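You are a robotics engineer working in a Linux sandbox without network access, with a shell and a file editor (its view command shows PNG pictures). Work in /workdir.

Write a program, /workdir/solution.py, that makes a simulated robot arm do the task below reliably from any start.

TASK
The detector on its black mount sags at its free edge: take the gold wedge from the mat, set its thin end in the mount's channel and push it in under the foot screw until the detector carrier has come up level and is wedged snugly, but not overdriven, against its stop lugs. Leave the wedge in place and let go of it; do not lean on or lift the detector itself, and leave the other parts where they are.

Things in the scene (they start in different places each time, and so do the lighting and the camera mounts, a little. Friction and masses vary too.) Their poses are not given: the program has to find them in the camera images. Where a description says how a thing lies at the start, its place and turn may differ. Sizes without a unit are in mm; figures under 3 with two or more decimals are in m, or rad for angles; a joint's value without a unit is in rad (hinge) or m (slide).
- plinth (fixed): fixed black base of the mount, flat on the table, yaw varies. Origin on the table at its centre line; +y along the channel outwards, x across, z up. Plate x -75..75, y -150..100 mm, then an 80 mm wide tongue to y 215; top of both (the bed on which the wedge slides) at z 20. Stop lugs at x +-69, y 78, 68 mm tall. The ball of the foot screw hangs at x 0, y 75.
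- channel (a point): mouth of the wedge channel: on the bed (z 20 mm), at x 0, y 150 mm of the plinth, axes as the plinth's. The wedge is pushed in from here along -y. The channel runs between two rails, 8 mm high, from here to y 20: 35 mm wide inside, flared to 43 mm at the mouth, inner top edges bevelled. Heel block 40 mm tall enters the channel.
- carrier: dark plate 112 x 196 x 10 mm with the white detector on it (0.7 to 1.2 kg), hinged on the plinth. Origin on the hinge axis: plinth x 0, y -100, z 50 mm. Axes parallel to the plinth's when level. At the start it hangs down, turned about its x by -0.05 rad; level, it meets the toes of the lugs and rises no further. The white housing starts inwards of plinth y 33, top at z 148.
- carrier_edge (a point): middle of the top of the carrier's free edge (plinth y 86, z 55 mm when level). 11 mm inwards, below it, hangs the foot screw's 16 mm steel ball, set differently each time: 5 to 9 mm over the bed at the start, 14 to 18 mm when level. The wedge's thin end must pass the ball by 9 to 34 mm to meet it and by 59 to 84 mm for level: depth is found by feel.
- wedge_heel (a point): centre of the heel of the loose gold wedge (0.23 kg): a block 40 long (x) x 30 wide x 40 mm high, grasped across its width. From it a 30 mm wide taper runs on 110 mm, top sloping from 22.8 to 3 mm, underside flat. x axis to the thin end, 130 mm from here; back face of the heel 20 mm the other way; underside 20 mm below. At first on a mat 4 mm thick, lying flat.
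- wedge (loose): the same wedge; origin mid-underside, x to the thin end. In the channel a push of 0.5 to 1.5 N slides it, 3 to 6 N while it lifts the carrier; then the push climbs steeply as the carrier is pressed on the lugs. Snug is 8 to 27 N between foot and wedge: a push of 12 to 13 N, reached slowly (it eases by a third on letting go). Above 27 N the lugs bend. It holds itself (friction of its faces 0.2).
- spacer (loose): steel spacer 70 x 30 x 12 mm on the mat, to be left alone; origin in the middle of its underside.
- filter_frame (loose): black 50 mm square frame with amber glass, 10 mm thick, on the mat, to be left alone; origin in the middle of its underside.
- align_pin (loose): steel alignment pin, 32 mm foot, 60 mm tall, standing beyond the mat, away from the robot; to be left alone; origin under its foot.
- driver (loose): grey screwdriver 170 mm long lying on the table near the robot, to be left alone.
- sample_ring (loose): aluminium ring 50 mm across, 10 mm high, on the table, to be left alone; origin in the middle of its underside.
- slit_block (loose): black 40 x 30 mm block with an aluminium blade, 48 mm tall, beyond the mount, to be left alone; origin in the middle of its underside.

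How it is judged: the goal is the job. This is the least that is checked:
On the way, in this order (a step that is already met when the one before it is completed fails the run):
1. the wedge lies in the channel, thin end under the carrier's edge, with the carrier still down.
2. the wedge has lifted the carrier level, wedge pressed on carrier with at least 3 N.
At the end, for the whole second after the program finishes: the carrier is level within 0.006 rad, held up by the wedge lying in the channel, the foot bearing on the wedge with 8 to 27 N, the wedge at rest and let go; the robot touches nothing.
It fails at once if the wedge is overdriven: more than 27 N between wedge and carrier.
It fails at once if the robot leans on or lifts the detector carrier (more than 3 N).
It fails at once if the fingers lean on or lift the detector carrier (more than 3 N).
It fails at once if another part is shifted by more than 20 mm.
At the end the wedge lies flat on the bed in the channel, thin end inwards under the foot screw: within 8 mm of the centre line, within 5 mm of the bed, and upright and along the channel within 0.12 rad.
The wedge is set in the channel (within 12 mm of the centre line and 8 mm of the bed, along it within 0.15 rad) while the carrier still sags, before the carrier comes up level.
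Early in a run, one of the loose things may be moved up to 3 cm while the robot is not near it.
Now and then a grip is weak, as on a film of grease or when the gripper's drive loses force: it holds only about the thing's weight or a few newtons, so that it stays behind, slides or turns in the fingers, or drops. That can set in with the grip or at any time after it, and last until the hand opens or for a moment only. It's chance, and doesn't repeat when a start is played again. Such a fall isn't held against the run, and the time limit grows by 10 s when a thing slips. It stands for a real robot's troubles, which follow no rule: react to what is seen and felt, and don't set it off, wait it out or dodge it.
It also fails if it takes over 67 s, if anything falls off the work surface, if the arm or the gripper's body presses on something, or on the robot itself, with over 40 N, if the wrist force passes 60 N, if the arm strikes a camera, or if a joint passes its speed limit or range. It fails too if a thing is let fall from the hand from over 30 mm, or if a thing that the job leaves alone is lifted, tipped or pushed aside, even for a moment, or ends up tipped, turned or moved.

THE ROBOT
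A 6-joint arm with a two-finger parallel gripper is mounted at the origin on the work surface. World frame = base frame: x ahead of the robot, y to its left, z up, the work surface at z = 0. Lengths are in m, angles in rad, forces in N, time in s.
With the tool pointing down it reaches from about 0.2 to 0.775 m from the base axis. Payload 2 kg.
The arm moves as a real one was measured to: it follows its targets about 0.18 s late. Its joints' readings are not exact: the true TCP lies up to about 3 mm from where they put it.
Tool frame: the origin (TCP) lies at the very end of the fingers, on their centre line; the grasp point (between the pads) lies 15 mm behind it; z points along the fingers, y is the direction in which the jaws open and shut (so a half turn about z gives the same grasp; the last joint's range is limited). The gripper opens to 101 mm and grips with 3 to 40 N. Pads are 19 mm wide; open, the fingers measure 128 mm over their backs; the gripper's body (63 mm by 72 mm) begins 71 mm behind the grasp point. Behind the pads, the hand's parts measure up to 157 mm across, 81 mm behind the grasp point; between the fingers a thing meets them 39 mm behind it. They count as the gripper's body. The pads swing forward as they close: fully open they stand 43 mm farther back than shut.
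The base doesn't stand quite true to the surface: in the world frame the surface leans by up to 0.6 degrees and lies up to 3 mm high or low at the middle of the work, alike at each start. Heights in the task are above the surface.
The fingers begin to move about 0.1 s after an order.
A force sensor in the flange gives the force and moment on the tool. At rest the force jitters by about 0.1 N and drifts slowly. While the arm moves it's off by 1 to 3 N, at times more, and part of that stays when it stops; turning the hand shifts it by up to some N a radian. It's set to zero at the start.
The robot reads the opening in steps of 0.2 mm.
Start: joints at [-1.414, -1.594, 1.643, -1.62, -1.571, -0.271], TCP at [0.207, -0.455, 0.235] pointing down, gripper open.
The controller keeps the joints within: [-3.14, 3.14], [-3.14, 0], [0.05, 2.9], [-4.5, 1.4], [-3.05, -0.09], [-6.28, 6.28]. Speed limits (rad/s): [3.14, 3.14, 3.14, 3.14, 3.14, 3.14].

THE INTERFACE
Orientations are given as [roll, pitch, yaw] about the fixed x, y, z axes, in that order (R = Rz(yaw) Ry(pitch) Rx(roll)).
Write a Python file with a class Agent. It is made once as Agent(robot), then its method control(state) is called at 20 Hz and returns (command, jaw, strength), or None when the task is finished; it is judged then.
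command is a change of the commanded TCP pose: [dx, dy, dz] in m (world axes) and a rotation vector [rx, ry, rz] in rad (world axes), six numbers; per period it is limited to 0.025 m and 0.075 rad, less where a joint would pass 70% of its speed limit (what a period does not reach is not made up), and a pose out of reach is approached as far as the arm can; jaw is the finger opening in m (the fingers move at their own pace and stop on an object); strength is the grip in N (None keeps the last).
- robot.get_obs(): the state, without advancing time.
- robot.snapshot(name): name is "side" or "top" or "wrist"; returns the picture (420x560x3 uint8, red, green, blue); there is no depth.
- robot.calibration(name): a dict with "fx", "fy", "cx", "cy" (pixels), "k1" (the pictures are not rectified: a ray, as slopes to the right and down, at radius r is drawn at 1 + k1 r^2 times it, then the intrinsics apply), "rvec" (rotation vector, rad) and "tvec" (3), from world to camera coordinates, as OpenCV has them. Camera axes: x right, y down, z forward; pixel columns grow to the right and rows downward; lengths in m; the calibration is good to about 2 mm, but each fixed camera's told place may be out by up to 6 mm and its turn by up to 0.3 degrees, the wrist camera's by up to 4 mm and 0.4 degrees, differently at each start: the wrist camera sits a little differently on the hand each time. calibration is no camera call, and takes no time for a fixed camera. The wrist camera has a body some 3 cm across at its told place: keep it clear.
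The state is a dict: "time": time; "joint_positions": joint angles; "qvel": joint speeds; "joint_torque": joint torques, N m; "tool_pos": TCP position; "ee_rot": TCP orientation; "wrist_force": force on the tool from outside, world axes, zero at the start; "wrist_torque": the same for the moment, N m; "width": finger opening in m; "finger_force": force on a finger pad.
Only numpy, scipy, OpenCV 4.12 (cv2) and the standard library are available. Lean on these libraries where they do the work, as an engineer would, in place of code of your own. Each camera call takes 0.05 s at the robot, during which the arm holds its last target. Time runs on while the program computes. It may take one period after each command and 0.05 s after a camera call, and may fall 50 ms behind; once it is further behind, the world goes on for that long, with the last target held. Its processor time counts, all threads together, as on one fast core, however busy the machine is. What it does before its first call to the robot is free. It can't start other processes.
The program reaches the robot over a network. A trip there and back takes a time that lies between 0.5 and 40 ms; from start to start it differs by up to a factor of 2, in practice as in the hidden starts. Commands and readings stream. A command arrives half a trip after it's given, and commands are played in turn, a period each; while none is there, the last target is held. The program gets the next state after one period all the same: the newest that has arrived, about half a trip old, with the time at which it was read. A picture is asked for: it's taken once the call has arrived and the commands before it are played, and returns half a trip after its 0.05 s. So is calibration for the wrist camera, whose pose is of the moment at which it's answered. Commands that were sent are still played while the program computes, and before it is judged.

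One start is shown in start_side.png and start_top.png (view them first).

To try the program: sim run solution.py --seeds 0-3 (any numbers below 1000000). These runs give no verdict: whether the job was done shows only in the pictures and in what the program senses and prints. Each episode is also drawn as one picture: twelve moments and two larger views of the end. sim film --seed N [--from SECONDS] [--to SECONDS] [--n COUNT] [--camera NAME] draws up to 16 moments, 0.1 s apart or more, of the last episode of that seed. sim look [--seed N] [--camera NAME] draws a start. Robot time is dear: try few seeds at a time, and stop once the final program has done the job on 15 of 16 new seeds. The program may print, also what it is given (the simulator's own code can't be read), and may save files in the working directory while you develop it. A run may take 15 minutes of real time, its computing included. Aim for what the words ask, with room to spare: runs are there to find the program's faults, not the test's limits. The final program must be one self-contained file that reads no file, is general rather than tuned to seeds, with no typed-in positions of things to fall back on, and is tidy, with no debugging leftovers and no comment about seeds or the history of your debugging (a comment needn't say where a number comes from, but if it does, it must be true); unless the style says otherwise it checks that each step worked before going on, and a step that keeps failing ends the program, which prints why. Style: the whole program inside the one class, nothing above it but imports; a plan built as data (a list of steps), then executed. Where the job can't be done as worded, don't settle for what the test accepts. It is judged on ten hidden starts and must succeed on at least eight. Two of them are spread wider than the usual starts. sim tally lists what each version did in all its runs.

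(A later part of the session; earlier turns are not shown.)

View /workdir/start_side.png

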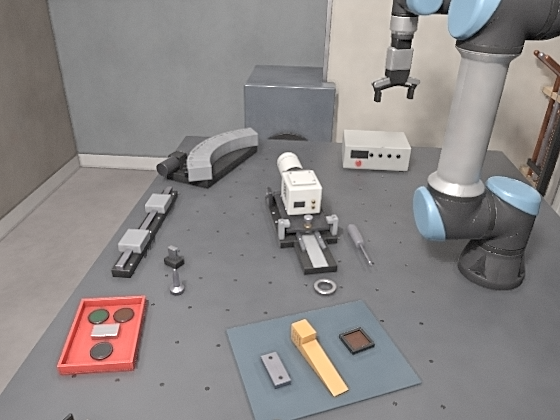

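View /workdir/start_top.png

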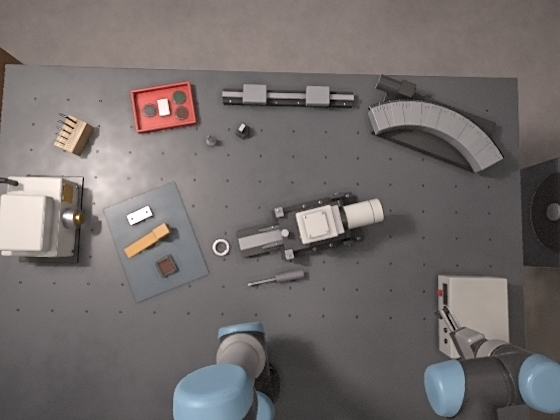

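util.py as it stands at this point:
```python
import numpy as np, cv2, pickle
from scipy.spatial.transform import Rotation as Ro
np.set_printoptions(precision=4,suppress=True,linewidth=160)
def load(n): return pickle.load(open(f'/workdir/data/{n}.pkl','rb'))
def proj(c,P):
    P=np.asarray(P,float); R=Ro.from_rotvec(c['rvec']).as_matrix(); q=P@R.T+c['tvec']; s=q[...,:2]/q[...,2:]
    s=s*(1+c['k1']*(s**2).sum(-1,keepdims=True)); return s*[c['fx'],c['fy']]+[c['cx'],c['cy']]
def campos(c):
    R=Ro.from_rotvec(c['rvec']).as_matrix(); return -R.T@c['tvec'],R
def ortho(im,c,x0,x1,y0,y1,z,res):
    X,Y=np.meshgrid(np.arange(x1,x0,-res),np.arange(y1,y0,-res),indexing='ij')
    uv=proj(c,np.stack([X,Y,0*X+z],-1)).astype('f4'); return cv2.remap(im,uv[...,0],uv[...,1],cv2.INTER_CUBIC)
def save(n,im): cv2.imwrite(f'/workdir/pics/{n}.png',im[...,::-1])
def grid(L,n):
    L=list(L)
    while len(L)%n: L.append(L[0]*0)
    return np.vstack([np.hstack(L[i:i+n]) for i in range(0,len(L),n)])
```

```bash
cd /workdir; cat > solution.py <<'E'
import cv2
import numpy as np
from scipy import ndimage, optimize
from scipy.spatial.transform import Rotation


class Agent:
    """Sets the gold wedge in the mount's channel and pushes it snug by feel.

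    A pose is [x, y, z, roll, pitch, yaw]. The hand's frame has its origin at the TCP, z up and
    x towards the wrist camera; the wedge's frame has its origin under the middle of the heel.
    Steps are generators that yield one robot command per period.
    """

    class Failed(Exception):
        """A step did not work."""

    # Each step, and the step to go back to when it fails.
    PLAN = [
        ("survey", "survey"),
        ("locate_mount", "survey"),
        ("locate_wedge", "locate_wedge"),
        ("grasp", "locate_wedge"),
        ("carry", "locate_wedge"),
        ("set_down", "locate_wedge"),
        ("get_behind", "locate_wedge"),
        ("lift_carrier", "lift_carrier"),
        ("snug", "snug"),
        ("withdraw", "withdraw"),
    ]
    TRIES = 4
    DT = 0.05

    # The wedge, as two overlapping convex bodies.
    HALF_WIDTH, TIP, BACK, MIDDLE = 0.015, 0.130, -0.020, 0.055
    HEEL = np.array([(x, y, z) for x in (-0.02, 0.02) for y in (-0.015, 0.015) for z in (0, 0.04)])
    TAPER = np.array([(x, y, z) for y in (-0.015, 0.015) for x, z in
                      ((-0.02, 0), (-0.02, 0.0228), (0.02, 0.0228), (0.13, 0.003), (0.13, 0))])
    GRASP = np.array([0.014, 0, 0.011, 0, 0, 0])  # hand on the heel, towards the centre of mass

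    # The mount, in the plinth's frame.
    MAT_Z, BED_Z, LUG_Z = 0.004, 0.020, 0.068
    BALL_Y, TONGUE_Y = 0.075, 0.215
    SET_Y, LINE_UP_Y = 0.096, 0.160  # thin end when set down, and when first in line
    LEVEL_DEPTH = (0.059, 0.084)  # thin end past the ball when the carrier is level

    JAW_LOOK, JAW_CLEAR, GRIP, PAD_HALF = 0.080, 0.047, 40.0, 0.0095
    TRAVEL_Z, LOW_CARRY_Z, HIGH_CARRY_Z = 0.20, 0.040, 0.075
    SNUG_PUSH = 12.0

    # Ground map: corner, cell size and shape.
    MAP_ORIGIN, MAP_CELL, MAP_SHAPE = np.array([0.12, -0.60]), 0.003, (260, 400)

    def __init__(self, robot):
        self.robot = robot
        self.state = None
        self.target = None  # commanded hand pose, yaw unwrapped
        self.home = None
        self.jaw = self.JAW_LOOK
        self.cameras = {}
        self.mount = None
        self.wedge = None
        self.held = None  # the wedge's pose in the hand
        self.held_mask = None
        self.program = self.execute()

    def control(self, state):
        self.state = state
        return next(self.program, None)

    def execute(self):
        self.target = self.hand()
        self.home = self.target.copy()
        self.read_cameras()
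        names = [name for name, _ in self.PLAN]
        failures = dict.fromkeys(names, 0)
        index = 0
        while index < len(self.PLAN):
            name, fallback = self.PLAN[index]
            try:
                yield from getattr(self, name)()
                index += 1
            except self.Failed as reason:
                failures[name] += 1
                print(f"{self.state['time']:.1f} s: {name} failed: {reason}")
                if self.held is not None:
                    yield from self.put_down()
                if failures[name] >= self.TRIES:
                    print(f"Giving up: {name} keeps failing ({reason})")
                    return
                index = names.index(fallback)
        print(f"{self.state['time']:.1f} s: done")

    # ---------------------------------------------------------------- steps

    def survey(self):
        """Find the mount, the wedge and the other parts roughly, in the fixed cameras."""
        if np.linalg.norm(self.target - self.home) > 0.01:
            yield from self.travel(self.home)
        top, side = self.robot.snapshot("top"), self.robot.snapshot("side")
        if self.mount is None:
            self.mount = self.search_mount(top)
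        self.wedge = self.search_wedge(top, side)
        self.map_clutter(top)

    def locate_mount(self):
        """Measure the channel from above it, with the hand turned as it will be for the push."""
        for _ in range(3):
            yield from self.travel(self.compose(self.mount, [0, 0.150, 0.115, 0, 0, -np.pi / 2]))
            rough, self.mount = self.mount, None
            self.mount = self.fit_mount(self.robot.snapshot("wrist"), self.wrist_camera(), rough)
            if np.linalg.norm((self.mount - rough)[:2]) < 0.02:
                return
        raise self.Failed("the mount's place does not settle")

    def locate_wedge(self):
        """Measure the wedge from above it, aiming again until the camera looks along it."""
        self.jaw = self.JAW_LOOK
        for _ in range(4):
            aim = self.wedge * [1, 1, 0, 0, 0, 1]
            yield from self.travel(self.compose(aim, [0.015, 0, 0.115, 0, 0, 0]))
            outline = self.outline(self.gold_blob(self.robot.snapshot("wrist")), "wrist")
            if outline is None:
                yield from self.survey()
                continue
            view = (self.wrist_camera(), outline)
            self.wedge, misfit = self.best_wedge([view], self.wedge_guesses(view))
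            off = self.between(aim, self.wedge)
            if abs(off[0]) < 0.025 and abs(off[1]) < 0.018 and abs(off[5]) < 0.2:
                break
        else:
            raise self.Failed("no steady view of the wedge")
        if misfit > 1.5:
            raise self.Failed(f"the gold outline fits the wedge badly ({misfit:.1f} px)")

    def grasp(self):
        """Take the wedge by its heel and check that it comes up flat with the hand."""
        self.wedge[3] = 0
        if abs(self.wedge[4]) < 0.05:
            self.wedge[4] = 0
        grasp = self.unwrap(self.compose(self.wedge, self.GRASP))
        self.jaw = self.JAW_CLEAR
        yield from self.move([grasp + [0, 0, 0.045, 0, 0, 0]], 0.2)
        yield from self.settle()
        if (yield from self.move([grasp], 0.06, stop=self.force_guard(8.0))):
            raise self.Failed("the fingers met something on the way down")
        yield from self.settle()
        yield from self.set_jaw(0.0)
        if abs(self.state["width"] - 2 * self.HALF_WIDTH) > 0.004:
            width = self.state["width"]
            yield from self.set_jaw(self.JAW_CLEAR)
            raise self.Failed(f"the fingers closed to {1000 * width:.0f} mm")
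        self.held = self.between(self.GRASP, np.zeros(6))
        self.held_mask = self.gold_blob(self.robot.snapshot("wrist"))
        outline = self.outline(self.held_mask, "wrist")
        if outline is None:
            raise self.Failed("no wedge between the fingers")
        fit, _ = self.fit_wedge([(self.cameras["wrist"], outline)], self.held,
                                [0.006, 0.006, 0.004, 0.003, 0.005, 0.01])
        self.held = fit * [1, 1, 1, 0, 0, 1]
        yield from self.move_held([self.target + [0, 0, 0.012, 0, 0, 0]], 0.04)

    def carry(self):
        """Bring the wedge over the channel, low and over free ground where that is possible."""
        route, height = self.plan_route()
        height = max(height, self.compose(self.target, self.held)[2])
        hands = [self.hand_for([x, y, height, 0, 0, yaw]) for x, y, yaw in route]
        yield from self.move_held(hands[:1], 0.1)
        yield from self.move_held(hands[1:], 0.25)
        above = self.in_channel(self.SET_Y)
        above[2] = height
        yield from self.move_held([self.unwrap(self.hand_for(above))], 0.12)

    def set_down(self):
        """Lower the wedge between the rails until it touches the bed, and let go."""
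        place = self.unwrap(self.hand_for(self.in_channel(self.SET_Y)))
        yield from self.move_held([place + [0, 0, 0.011, 0, 0, 0]], 0.06)
        yield from self.settle()
        touched = yield from self.move([place - [0, 0, 0.008, 0, 0, 0]], 0.010,
                                       stop=self.force_guard(3.5))
        if not touched:
            raise self.Failed("the wedge did not meet the bed")
        self.wedge = self.compose(self.hand(), self.held)
        self.push_line = self.between(self.mount, self.target)
        self.held = None
        yield from self.set_jaw(self.JAW_CLEAR)

    def get_behind(self):
        """Check that the wedge lies in the channel, and put the shut fingers behind its heel."""
        yield from self.move([self.target + [0, 0, 0.06, 0, 0, 0]], 0.15)
        yield from self.settle()
        lie = self.wedge_on_mount()
        tip = self.compose(lie, [self.TIP, 0, 0, 0, 0, 0])
        if (max(abs(lie[0]), abs(tip[0])) > 0.006 or abs(lie[2] - self.BED_Z) > 0.005
                or abs(tip[1] - self.SET_Y) > 0.03):
            raise self.Failed(f"the wedge is not in the channel (heel at {np.round(lie[:3], 3)})")
        self.push_line[2] += 0.003
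        self.jaw = 0.0
        behind = self.pusher(self.BALL_Y - tip[1] - 0.010)
        yield from self.move([behind + [0, 0, 0.045, 0, 0, 0]], 0.12)
        yield from self.set_jaw(0.0)
        if (yield from self.move([behind], 0.05, stop=self.force_guard(8.0))):
            raise self.Failed("the fingers met something behind the heel")

    def lift_carrier(self):
        yield from self.settle()
        yield from self.wait(0.4)
        g = self.force_guard(9.0)
        hit = yield from self.move([self.pusher(0.050)], 0.03, stop=g)
        if not hit:
            hit = yield from self.move([self.pusher(0.092)], 0.004, stop=g)
        yield from self.wait(0.6)

    def snug(self):
        d = self.depth(self.target)
        yield from self.move([self.pusher(d - 0.003)], 0.004)
        yield from self.wait(0.8)
        g = self.force_guard(11.5)
        yield from self.move([self.pusher(d + 0.006)], 0.001, stop=g)
        yield from self.wait(1.0)
        yield from self.move([self.pusher(d - 0.003)], 0.002)
        yield from self.wait(0.8)

    def withdraw(self):
        back = self.pusher(self.depth(self.target) - 0.012)
        yield from self.move([back], 0.04)
        yield from self.move([back + [0, 0, 0.07, 0, 0, 0]], 0.15)
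        yield from self.settle()

    # ---------------------------------------------------------------- handling

    def move_held(self, poses, speed):
        """Move with the wedge, watching the opening and the wrist picture for a slip."""
        periods = 0

        def slipped():
            nonlocal periods
            periods += 1
            if self.state["width"] < 2 * self.HALF_WIDTH - 0.004:
                return True
            return periods % 5 == 0 and self.moved_in_hand()

        if (yield from self.move(poses, speed, stop=slipped)) or self.moved_in_hand():
            raise self.Failed("the wedge slipped in the fingers")

    def moved_in_hand(self):
        mask = self.gold_blob(self.robot.snapshot("wrist"))
        return np.count_nonzero(mask != self.held_mask) > 0.07 * np.count_nonzero(self.held_mask)

    def put_down(self):
        """After a slip: lower whatever is still in the fingers onto the ground, then open."""
        yield from self.settle()
        self.wedge = self.compose(self.hand(), self.held)
        if self.state["width"] > 2 * self.HALF_WIDTH - 0.004:
            ground = self.target - [0, 0, self.wedge[2] - self.MAT_Z, 0, 0, 0]
            yield from self.move([ground], 0.03, stop=self.force_guard(5.0))
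            yield from self.set_jaw(self.JAW_CLEAR)
        self.held = None
        yield from self.move([self.target + [0, 0, 0.05, 0, 0, 0]], 0.15)

    def hand_for(self, wedge):
        """The hand pose that holds the wedge at the given pose, keeping that pose's winding."""
        hand = self.compose(wedge, self.between(self.held, np.zeros(6)))
        hand[5] = wedge[5] + self.wrap(hand[5] - wedge[5])
        return hand

    def in_channel(self, tip_y):
        return self.compose(self.mount, [0, tip_y + self.TIP, self.BED_Z, 0, 0, -np.pi / 2])

    def pusher(self, depth):
        """The pose at which the shut fingers have pushed the thin end this far past the ball."""
        pose = self.push_line.copy()
        pose[1] = self.BALL_Y - depth + self.TIP - self.BACK + self.PAD_HALF
        return self.unwrap(self.compose(self.mount, pose))

    def depth(self, hand):
        return self.BALL_Y + self.TIP - self.BACK + self.PAD_HALF - self.between(self.mount, hand)[1]

    def plan_route(self):
        """Choose a via point and a way to turn that keep the wedge from passing over things.

        Returns the route as the wedge's (x, y, yaw), and the height at which to carry it.
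        """
        start, goal = self.compose(self.target, self.held), self.in_channel(self.LINE_UP_Y)
        ends = [self.compose(pose, [self.MIDDLE, 0, 0, 0, 0, 0])[:2] for pose in (start, goal)]
        yaw = self.target[5] + self.held[5]
        turn = self.wrap(goal[5] - yaw)
        last_joint = self.state["joint_positions"][5]
        turns = [t for t in (turn, turn - np.sign(turn) * 2 * np.pi)
                 if abs(t) < 4.3 and abs(last_joint - t) < 5.4] or [turn]
        offsets = np.arange(-0.15, 0.16, 0.025)
        routes = np.array([
            [(*ends[0], yaw), (*via, yaw + a * t), (*via, yaw + b * t), (*ends[1], yaw + t)]
            for via in np.mean(ends, 0) + np.stack(np.meshgrid(offsets, offsets), -1).reshape(-1, 2)
            if 0.36 < np.hypot(*via) < 0.68
            for t in turns for a, b in ((0, 0), (0, 0.5), (0, 1), (0.5, 0.5), (0.5, 1), (1, 1))])
        legs = np.diff(routes, axis=1)
        seconds = np.maximum(np.hypot(legs[..., 0], legs[..., 1]) / 0.25, abs(legs[..., 2]) / 1.3)
        poses = routes[:, :-1, None] + legs[:, :, None] * np.linspace(0.1, 1, 8)[:, None]
        heading = np.stack([np.cos(poses[..., 2]), np.sin(poses[..., 2])], -1)
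        points = poses[..., None, :2] + heading[..., None, :] * np.linspace(-0.07, 0.07, 5)[:, None]
        cells = np.clip(((points - self.MAP_ORIGIN) / self.MAP_CELL).astype(int), 0,
                        np.array(self.MAP_SHAPE) - 1)
        cells = cells[..., 0], cells[..., 1]
        exposure = np.exp(-np.maximum(self.to_clutter[cells].min(-1) - 0.02, 0) / 0.012).mean(-1)
        to_tall = self.to_tall[cells].min((1, 2, 3))
        to_detector = self.to_detector[cells].min((1, 2, 3))
        cost = ((seconds * (exposure + 0.25)).sum(-1) + 40 * np.maximum(0.07 - to_tall, 0)
                + 1000 * np.maximum(0.035 - to_detector, 0))
        best = np.argmin(cost)
        route = routes[best]
        route[:, :2] -= self.MIDDLE * np.stack([np.cos(route[:, 2]), np.sin(route[:, 2])], -1)
        return route, self.LOW_CARRY_Z if to_tall[best] > 0.055 else self.HIGH_CARRY_Z

    # ---------------------------------------------------------------- motion

    def command(self, pose):
        turn = self.rotation(pose) * self.rotation(self.target).inv()
        change = np.r_[pose[:3] - self.target[:3], turn.as_rotvec()]
        self.target = np.array(pose)
        return change, self.jaw, self.GRIP

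    def move(self, poses, speed, stop=None):
        """Go through the poses with rounded corners. Returns True if `stop` ended the move."""
        knots = np.array([self.target, *poses])
        legs = np.diff(knots, axis=0)
        seconds = np.maximum(np.linalg.norm(legs[:, :3], axis=1) / speed,
                             np.linalg.norm(legs[:, 3:], axis=1) / 1.3)
        times = np.r_[0, np.cumsum(seconds + 1e-6)]
        ramp = int(np.clip(speed / 0.04, 1, 7))
        ticks = self.DT * np.arange(2 - ramp, np.ceil(times[-1] / self.DT) + ramp)
        path = [np.convolve(np.interp(ticks, times, column), np.ones(ramp) / ramp, "valid")
                for column in knots.T]
        for pose in np.transpose(path):
            yield self.command(pose)
            if stop is not None and stop():
                return True
        return False

    def travel(self, pose):
        """Move the empty hand to a pose, going over the detector if the way passes near it."""
        pose = np.array(pose)
        bearing = np.arctan2(pose[1], pose[0])
        pose[5] = bearing + self.wrap(pose[5] - bearing)  # keeps the last joint mid-range
        if abs(pose[5] - self.target[5]) > 2 * np.pi - 0.6:
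            pose = self.unwrap(pose)
        line = [self.between(self.mount, p) for p in np.linspace(self.target, pose, 8)]
        near = any(abs(p[0]) < 0.16 and p[1] < 0.12 for p in line)
        height = max(self.TRAVEL_Z if near else 0, pose[2])
        up, over = self.target.copy(), pose.copy()
        up[2], over[2] = max(height, up[2]), height
        yield from self.move([up, over, pose], 0.35)
        yield from self.settle()
        self.target += self.wrap(self.hand() - self.target)

    def wait(self, seconds):
        for _ in range(round(seconds / self.DT)):
            yield self.command(self.target)

    def settle(self):
        yield from self.wait(0.2)
        for _ in range(20):
            if np.abs(self.state["qvel"]).max() < 0.008:
                return
            yield self.command(self.target)

    def set_jaw(self, opening):
        self.jaw = opening
        widths = []
        while len(widths) < 40 and (len(widths) < 6 or np.ptp(widths[-3:]) > 0.0003):
            yield self.command(self.target)
            widths.append(self.state["width"])

    def force_guard(self, limit):
        """A test that fires when the wrist force has changed by `limit` from what it is now."""
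        zero = np.array(self.state["wrist_force"])
        return lambda: np.linalg.norm(self.state["wrist_force"] - zero) > limit

    # ---------------------------------------------------------------- vision: the mount

    def search_mount(self, top):
        """Match the light channel strip, dark plinth, lugs and housing at every yaw."""
        ground = self.ground_view(cv2.cvtColor(top, cv2.COLOR_RGB2GRAY), self.BED_Z)
        ground = cv2.resize(ground, None, fx=0.5, fy=0.5, interpolation=cv2.INTER_AREA)
        cell, radius, centre_y = 2 * self.MAP_CELL, 22, 0.11
        a, b = np.mgrid[-radius:radius + 0.5:0.5, -radius:radius + 0.5:0.5] * cell
        best = (-1, None)
        for yaw in np.radians(np.arange(0, 360, 5)):
            x = abs(a * np.cos(yaw) + b * np.sin(yaw))
            y = b * np.cos(yaw) - a * np.sin(yaw) + centre_y
            sketch = np.full(x.shape, 110, np.uint8)
            sketch[(x < 0.075) & (y < 0.1) | (x < 0.04) & (y < self.TONGUE_Y)] = 65
            sketch[(x < 0.0175) & (y > 0.065) & (y < self.TONGUE_Y)] = 175
            sketch[(abs(x - 0.064) < 0.014) & (abs(y - 0.078) < 0.011)] = 160
            sketch[(x < 0.04) & (y < 0.025)] = 170
            sketch = cv2.GaussianBlur(sketch, (0, 0), 1.2)[::2, ::2]
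            _, score, _, (j, i) = cv2.minMaxLoc(cv2.matchTemplate(ground, sketch, cv2.TM_CCOEFF_NORMED))
            if score > best[0]:
                centre = self.MAP_ORIGIN + (np.array([i, j]) + radius + 0.25) * cell
                best = score, self.compose([*centre, 0, 0, 0, yaw], [0, -centre_y, 0, 0, 0, 0])
        if best[0] < 0.4:
            raise self.Failed(f"the mount is not seen (match {best[0]:.2f})")
        return best[1]

    def fit_mount(self, image, camera, pose):
        """Fit the edges of the light strip and of the lugs' tops in a wrist picture."""
        edges = [(x, self.TONGUE_Y, self.BED_Z, 0, 1) for x in np.linspace(-0.011, 0.011, 8)]
        for s in (-1, 1):
            edges += [(s * 0.0173, y, self.BED_Z, s, 0) for y in np.linspace(0.135, 0.207, 20)]
            edges += [(s * 0.049, y, self.LUG_Z, -s, 0) for y in np.linspace(0.072, 0.082, 5)]
            edges += [(s * x, 0.089, self.LUG_Z, 0, 1) for x in np.linspace(0.053, 0.061, 4)]
        edges = np.array(edges)
        points, outward = edges[:, :3], np.c_[edges[:, 3:], np.zeros(len(edges))]
        grey = cv2.GaussianBlur(cv2.cvtColor(image, cv2.COLOR_RGB2GRAY).astype(np.float32), (0, 0), 1)
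        free = [0, 1, 2, 5]
        for reach in (0.018, 0.008, 0.003):
            offsets = np.linspace(-reach, reach, 61)
            probes = self.apply(pose, points[:, None] + outward[:, None] * offsets[:, None])
            drop = -np.gradient(self.sample(grey, camera, probes), axis=1)
            found = probes[np.arange(len(edges)), drop.argmax(1)]
            eye = camera["pose"][:3]
            rays = found - eye

            def residuals(values):
                trial = np.zeros(6)
                trial[free] = values
                hits = eye + rays * ((trial[2] + points[:, 2] - eye[2]) / rays[:, 2])[:, None]
                local = self.rotation(trial).inv().apply(hits - trial[:3])
                return np.r_[((local - points) * outward).sum(1) / 0.0005, trial[2] / 0.005]

            fit = optimize.least_squares(residuals, pose[free], loss="soft_l1" if reach > 0.01 else "cauchy")
            pose = np.zeros(6)
            pose[free] = fit.x
        share = np.mean(abs(fit.fun) < 2)
        if share < 0.7:
            raise self.Failed(f"only {share:.0%} of the channel's edges are seen")
        return pose

    def map_clutter(self, top):
        """Distance maps to things on the ground. Those off the mat may be tall."""
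        view = self.ground_view(top, 0.01)
        odd = cv2.absdiff(view, cv2.medianBlur(view, 31)).max(2) > 14
        odd = ndimage.binary_opening(ndimage.binary_closing(odd), np.ones((2, 2)))
        labels, _ = ndimage.label(odd)
        odd &= np.bincount(labels.ravel())[labels] > 20  # drops the table's holes
        bluish = view[..., 2].astype(int) - view[..., 0] > 10
        mat = np.zeros(self.MAP_SHAPE, np.uint8)
        blobs, _ = cv2.findContours(bluish.astype(np.uint8), cv2.RETR_EXTERNAL, cv2.CHAIN_APPROX_SIMPLE)
        if blobs:
            cv2.fillConvexPoly(mat, cv2.convexHull(max(blobs, key=cv2.contourArea)), 1)
        cells = self.ground_points(0)
        x, y, _ = np.moveaxis(self.apply(self.between(self.mount, np.zeros(6)), cells), -1, 0)
        u, v, _ = np.moveaxis(self.apply(self.between(self.wedge, np.zeros(6)), cells), -1, 0)
        odd &= (abs(u - self.MIDDLE) > 0.095) | (abs(v) > 0.032)
        odd &= (abs(x) > 0.058) | (abs(y - 0.05) > 0.185)
        detector = (abs(x) < 0.08) & (y < 0.09) & (y > -0.25)
        tongue_sides = (abs(abs(x) - 0.037) < 0.004) & (y > 0) & (y < self.TONGUE_Y)
        tall = odd & ~ndimage.binary_dilation(mat, iterations=5) & ((abs(x) > 0.1) | (y > 0.16))
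        self.to_clutter, self.to_tall, self.to_detector = (
            self.MAP_CELL * ndimage.distance_transform_edt(~mask)
            for mask in (odd | tongue_sides, tall, detector))

    # ---------------------------------------------------------------- vision: the wedge

    @staticmethod
    def gold(image):
        hsv = cv2.cvtColor(cv2.GaussianBlur(image, (3, 3), 0), cv2.COLOR_RGB2HSV)
        mask = cv2.inRange(hsv, (11, 60, 90), (24, 255, 255))
        return cv2.morphologyEx(mask, cv2.MORPH_OPEN, np.ones((3, 3), np.uint8))

    def gold_blobs(self, image):
        _, labels, stats, _ = cv2.connectedComponentsWithStats(self.gold(image))
        areas = stats[1:, cv2.CC_STAT_AREA]
        return [labels == k + 1 for k in np.argsort(-areas)[:6] if areas[k] > 150]

    def gold_blob(self, image):
        blobs = self.gold_blobs(image)
        return blobs[0] if blobs else np.zeros(image.shape[:2], bool)

    def outline(self, mask, name):
        """Points on a mask's outline, off the picture's border, as undistorted ray slopes."""
        contours, _ = cv2.findContours(mask.astype(np.uint8), cv2.RETR_EXTERNAL, cv2.CHAIN_APPROX_NONE)
        if not contours:
            return None
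        pixels = max(contours, key=len)[:, 0]
        pixels = pixels[((pixels > 1) & (pixels < np.array(mask.shape[::-1]) - 2)).all(1)]
        if len(pixels) < 30:
            return None
        camera = self.cameras[name]
        pixels = pixels[::max(1, len(pixels) // 150), None].astype(float)
        return cv2.undistortPoints(pixels, camera["matrix"], np.array([camera["k1"], 0, 0, 0]))[:, 0]

    def footprint(self, view):
        """Centre, length, width and direction of an outline laid at the wedge's mid height."""
        camera, outline = view
        rays = self.rotation(camera["pose"]).apply(np.c_[outline, np.ones(len(outline))])
        hits = camera["pose"][:3] + rays * (0.02 - camera["pose"][2]) / rays[:, 2:]
        centre, (a, b), angle = cv2.minAreaRect(hits[:, :2].astype(np.float32))
        return np.array(centre), max(a, b), min(a, b), np.radians(angle + 90 * (b > a))

    def wedge_guesses(self, view):
        centre, _, _, yaw = self.footprint(view)
        return [self.compose([*centre, self.MAT_Z, 0, 0, yaw + flip], [-self.MIDDLE, 0, 0, 0, 0, 0])
                for flip in (0, np.pi)]

    def search_wedge(self, top, side):
        """Pick the gold blob of the wedge's size from above; the side view tells its heel."""
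        def oddness(view):
            _, length, width, _ = self.footprint(view)
            return abs(length - 0.155) + abs(width - 0.033)

        def views(image, name):
            outlines = [self.outline(blob, name) for blob in self.gold_blobs(image)]
            return [(self.cameras[name], outline) for outline in outlines if outline is not None]

        chosen = sorted(views(top, "top"), key=oddness)[:1]
        if not chosen or oddness(chosen[0]) > 0.06:
            raise self.Failed("the wedge is not seen")
        centre = self.footprint(chosen[0])[0]
        chosen += [v for v in views(side, "side") if np.linalg.norm(self.footprint(v)[0] - centre) < 0.05]
        return self.best_wedge(chosen, self.wedge_guesses(chosen[0]))[0]

    def best_wedge(self, views, guesses):
        spread = [0.05, 0.05, 0.008, 0.02, 0.02, 0.5]
        return min((self.fit_wedge(views, guess, spread) for guess in guesses), key=lambda fit: fit[1])

    def fit_wedge(self, views, guess, spread):
        """Fit the wedge's silhouette to outlines. Returns its pose and the mean misfit in pixels."""
        def distances(pose):
            result = []
            for camera, outline in views:
                seen = self.between(camera["pose"], pose)
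                outside = []
                for body in (self.HEEL, self.TAPER):
                    corners = self.apply(seen, body)
                    corners = corners[:, :2] / corners[:, 2:]
                    hull = corners[cv2.convexHull(corners.astype(np.float32), returnPoints=False)[:, 0]]
                    normals = (np.roll(hull, -1, 0) - hull)[:, ::-1] * [1, -1]
                    normals /= np.linalg.norm(normals, axis=1, keepdims=True)
                    outside.append((outline @ normals.T - (hull * normals).sum(1)).max(1))
                result.append(np.minimum(*outside) * camera["matrix"][0, 0])
            return np.concatenate(result)

        fit = optimize.least_squares(lambda step: np.r_[distances(guess + step * spread), step],
                                     np.zeros(6), loss="soft_l1", ftol=1e-3, max_nfev=25)
        return guess + fit.x * spread, np.abs(fit.fun[:-6]).mean()

    def wedge_on_mount(self):
        """Look at the wedge just below the hand; returns its pose in the plinth's frame."""
        outline = self.outline(self.gold_blob(self.robot.snapshot("wrist")), "wrist")
        if outline is None:
            raise self.Failed("the wedge is not seen")
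        self.wedge, _ = self.best_wedge([(self.wrist_camera(), outline)], [self.wedge])
        return self.between(self.mount, self.wedge)

    # ---------------------------------------------------------------- cameras and poses

    def read_cameras(self):
        """Keep each camera's pose: in the world for the fixed ones, in the hand for the wrist's."""
        for name in ("top", "side", "wrist"):
            told = self.robot.calibration(name)
            turn = Rotation.from_rotvec(told["rvec"]).inv()
            pose = np.r_[-turn.apply(told["tvec"]), turn.as_euler("xyz")]
            self.cameras[name] = {
                "pose": self.between(self.hand(), pose) if name == "wrist" else pose,
                "matrix": np.array([[told["fx"], 0, told["cx"]], [0, told["fy"], told["cy"]], [0, 0, 1]]),
                "k1": told["k1"]}

    def wrist_camera(self):
        camera = self.cameras["wrist"]
        return {**camera, "pose": self.compose(self.hand(), camera["pose"])}

    def sample(self, image, camera, points):
        """The picture's values at a two-dimensional array of world points."""
        local = self.apply(self.between(camera["pose"], np.zeros(6)), points)
        slopes = local[..., :2] / local[..., 2:]
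        slopes *= 1 + camera["k1"] * (slopes ** 2).sum(-1, keepdims=True)
        pixels = slopes @ camera["matrix"][:2, :2] + camera["matrix"][:2, 2]
        return cv2.remap(image, pixels.astype(np.float32), None, cv2.INTER_LINEAR,
                         borderMode=cv2.BORDER_REPLICATE)

    def ground_points(self, height):
        grid = self.MAP_ORIGIN + self.MAP_CELL * np.moveaxis(np.indices(self.MAP_SHAPE), 0, -1)
        return np.dstack([grid, np.full(self.MAP_SHAPE, height)])

    def ground_view(self, top, height):
        return self.sample(top, self.cameras["top"], self.ground_points(height))

    def hand(self):
        tool = np.r_[self.state["tool_pos"], self.state["ee_rot"]]
        return self.compose(tool, [0, 0, 0, np.pi, 0, 0])

    def unwrap(self, pose):
        """The same pose, with the yaw nearest to the commanded one."""
        return np.r_[pose[:5], self.target[5] + self.wrap(pose[5] - self.target[5])]

    @staticmethod
    def wrap(angle):
        return (angle + np.pi) % (2 * np.pi) - np.pi

    @staticmethod
    def rotation(pose):
        return Rotation.from_euler("xyz", pose[3:])

    def apply(self, pose, points):
        return points @ self.rotation(pose).as_matrix().T + pose[:3]

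    def compose(self, a, b):
        """Pose b, given in frame a, in a's parent frame."""
        turn = self.rotation(a)
        return np.r_[a[:3] + turn.apply(b[:3]), (turn * self.rotation(b)).as_euler("xyz")]

    def between(self, a, b):
        """Pose b as seen from frame a."""
        back = self.rotation(a).inv()
        return np.r_[back.apply(np.subtract(b[:3], a[:3])), (back * self.rotation(b)).as_euler("xyz")]
E
cat > off.py <<'E'
from util import *
import time,sys
from solution import Agent
class Rb:
    def __init__(s,d): s.d=d
    def calibration(s,n): return s.d['c'+n]
def mk(d):
    a=Agent(Rb(d)); a.state=d['st']; a.target=a.hand(); a.read_cameras(); return a
def show(d):
    a=mk(d); t=time.process_time()
    a.mount=a.search_mount(d['top']); t1=time.process_time(); a.wedge=a.search_wedge(d['top'],d['side']); t2=time.process_time(); a.map_clutter(d['top']); t3=time.process_time()
    a.target=a.compose(a.wedge,a.GRASP); a.held=a.between(a.GRASP,np.zeros(6)); a.state=dict(a.state,joint_positions=[0]*5+[.5-a.target[5]])
    r,h=a.plan_route(); t4=time.process_time()
    print(a.mount[[0,1,5]],a.wedge,h,np.diff([t,t1,t2,t3,t4]))
    v=a.ground_view(d['top'],.01); v[a.to_clutter==0]=v[a.to_clutter==0]//2+np.uint8([0,100,0]); v[a.to_tall==0]=(255,0,255)
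    v=cv2.resize(v,None,fx=1.6,fy=1.6); px=lambda p:tuple(((p[:2]-a.MAP_ORIGIN)/a.MAP_CELL*1.6)[::-1].astype(int).tolist())
    for k in range(3):
        for u in np.linspace(0,1,6):
            x,y,w=r[k]*(1-u)+r[k+1]*u; p=np.array([x,y]); cv2.line(v,px(p),px(p+.13*np.array([np.cos(w),np.sin(w)])),(0,0,255)); cv2.circle(v,px(p),2,(255,0,0))
    cv2.line(v,px(a.mount),px(a.compose(a.mount,[0,.215,0,0,0,0])),(255,255,0))
    return v[::-1,::-1],a
if __name__=='__main__':
    R=[show(load(f's{i}')) for i in range(12)]
    save('a',grid([r[0] for r in R],3))
    a=R[0][1]; o,l=load('w0')
    for k in (0,1):
        a.state=o[k]['st']; print(a.fit_mount(o[k]['wrist'],a.wrist_camera(),a.mount))
    for k in (4,5):
        a.state=o[k]['st']; v=(a.wrist_camera(),a.outline(a.gold_blob(o[k]['wrist']),'wrist')); print([a.best_wedge([v],[g]) for g in a.wedge_guesses(v)])
E
python3 off.py
```

View /workdir/pics/a.png

```text
[ 0.477  -0.2608 -0.2618] [ 0.6117  0.1375 -0.0049  0.0124  0.0014  1.3143] 0.075 [0.1022 0.0554 0.0489 0.0277]
[ 0.6451 -0.0899  0.3491] [ 0.3893  0.4033 -0.0042 -0.1165 -0.3071 -1.5452] 0.075 [0.1092 0.0759 0.0465 0.0201]
[ 0.4864 -0.3168 -0.1745] [ 0.5708  0.3305 -0.0002  0.0028  0.004  -1.833 ] 0.075 [0.0933 0.0346 0.0456 0.0133]
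[ 0.5211 -0.3181  0.0873] [ 0.3692  0.2419  0.0048 -0.0369  0.0046  1.5632] 0.075 [0.0955 0.0536 0.0458 0.0296]
[ 0.5584 -0.2268 -0.1745] [ 0.5086  0.3985  0.0043 -0.0285  0.0267 -1.7449] 0.075 [0.1043 0.0573 0.0476 0.0124]
[ 0.6699 -0.1921 -0.0873] [ 0.3846  0.2635  0.0055 -0.1255  0.0204 -1.0993] 0.075 [0.0944 0.053  0.0434 0.0127]
[ 0.4419 -0.1681 -0.0873] [ 0.4356  0.41    0.0005 -0.0708  0.0189 -1.3189] 0.075 [0.0948 0.0627 0.0444 0.0141]
[ 0.5919 -0.1501 -0.0873] [ 0.3898  0.2983  0.0046 -0.0942  0.0032  0.9563] 0.04 [0.1077 0.0732 0.0428 0.0317]
[ 0.5006 -0.1608  0.1745] [0.3937 0.1657 0.0117 0.1056 0.0002 1.7224] 0.075 [0.0934 0.0602 0.0409 0.0256]
[ 0.534  -0.2368  0.2618] [ 0.4322  0.2803  0.0025  0.0811 -0.0539  1.7688] 0.075 [0.0988 0.0762 0.0509 0.0349]
[ 0.5824 -0.1908 -0.1745] [ 0.3978  0.1996 -0.0021 -0.1108 -0.0161  1.4921] 0.075 [0.0957 0.0738 0.048  0.0352]
[ 0.513  -0.1468 -0.2618] [ 0.4608  0.1835 -0.0242  0.1602 -0.3182  1.8443] 0.075 [0.0975 0.0567 0.0488 0.0369]
[ 0.467  -0.2577  0.0012  0.      0.     -0.2927]
[ 0.4663 -0.2588  0.0027  0.      0.     -0.2938]
[(array([ 0.6013,  0.1434,  0.0041,  0.1573, -0.0292,  1.2591]), np.float64(0.8044123452874056)), (array([ 0.6246,  0.2323, -0.0147, -0.2765, -0.5768, -1.7289]), np.float64(1.1502136898247308))]
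[(array([ 0.6091,  0.1418,  0.0057,  0.0235, -0.0572,  1.3113]), np.float64(0.3164951089725568)), (array([ 0.6333,  0.2462,  0.0261, -0.006 , -0.1217, -1.7966]), np.float64(1.9522874749456494))]
```

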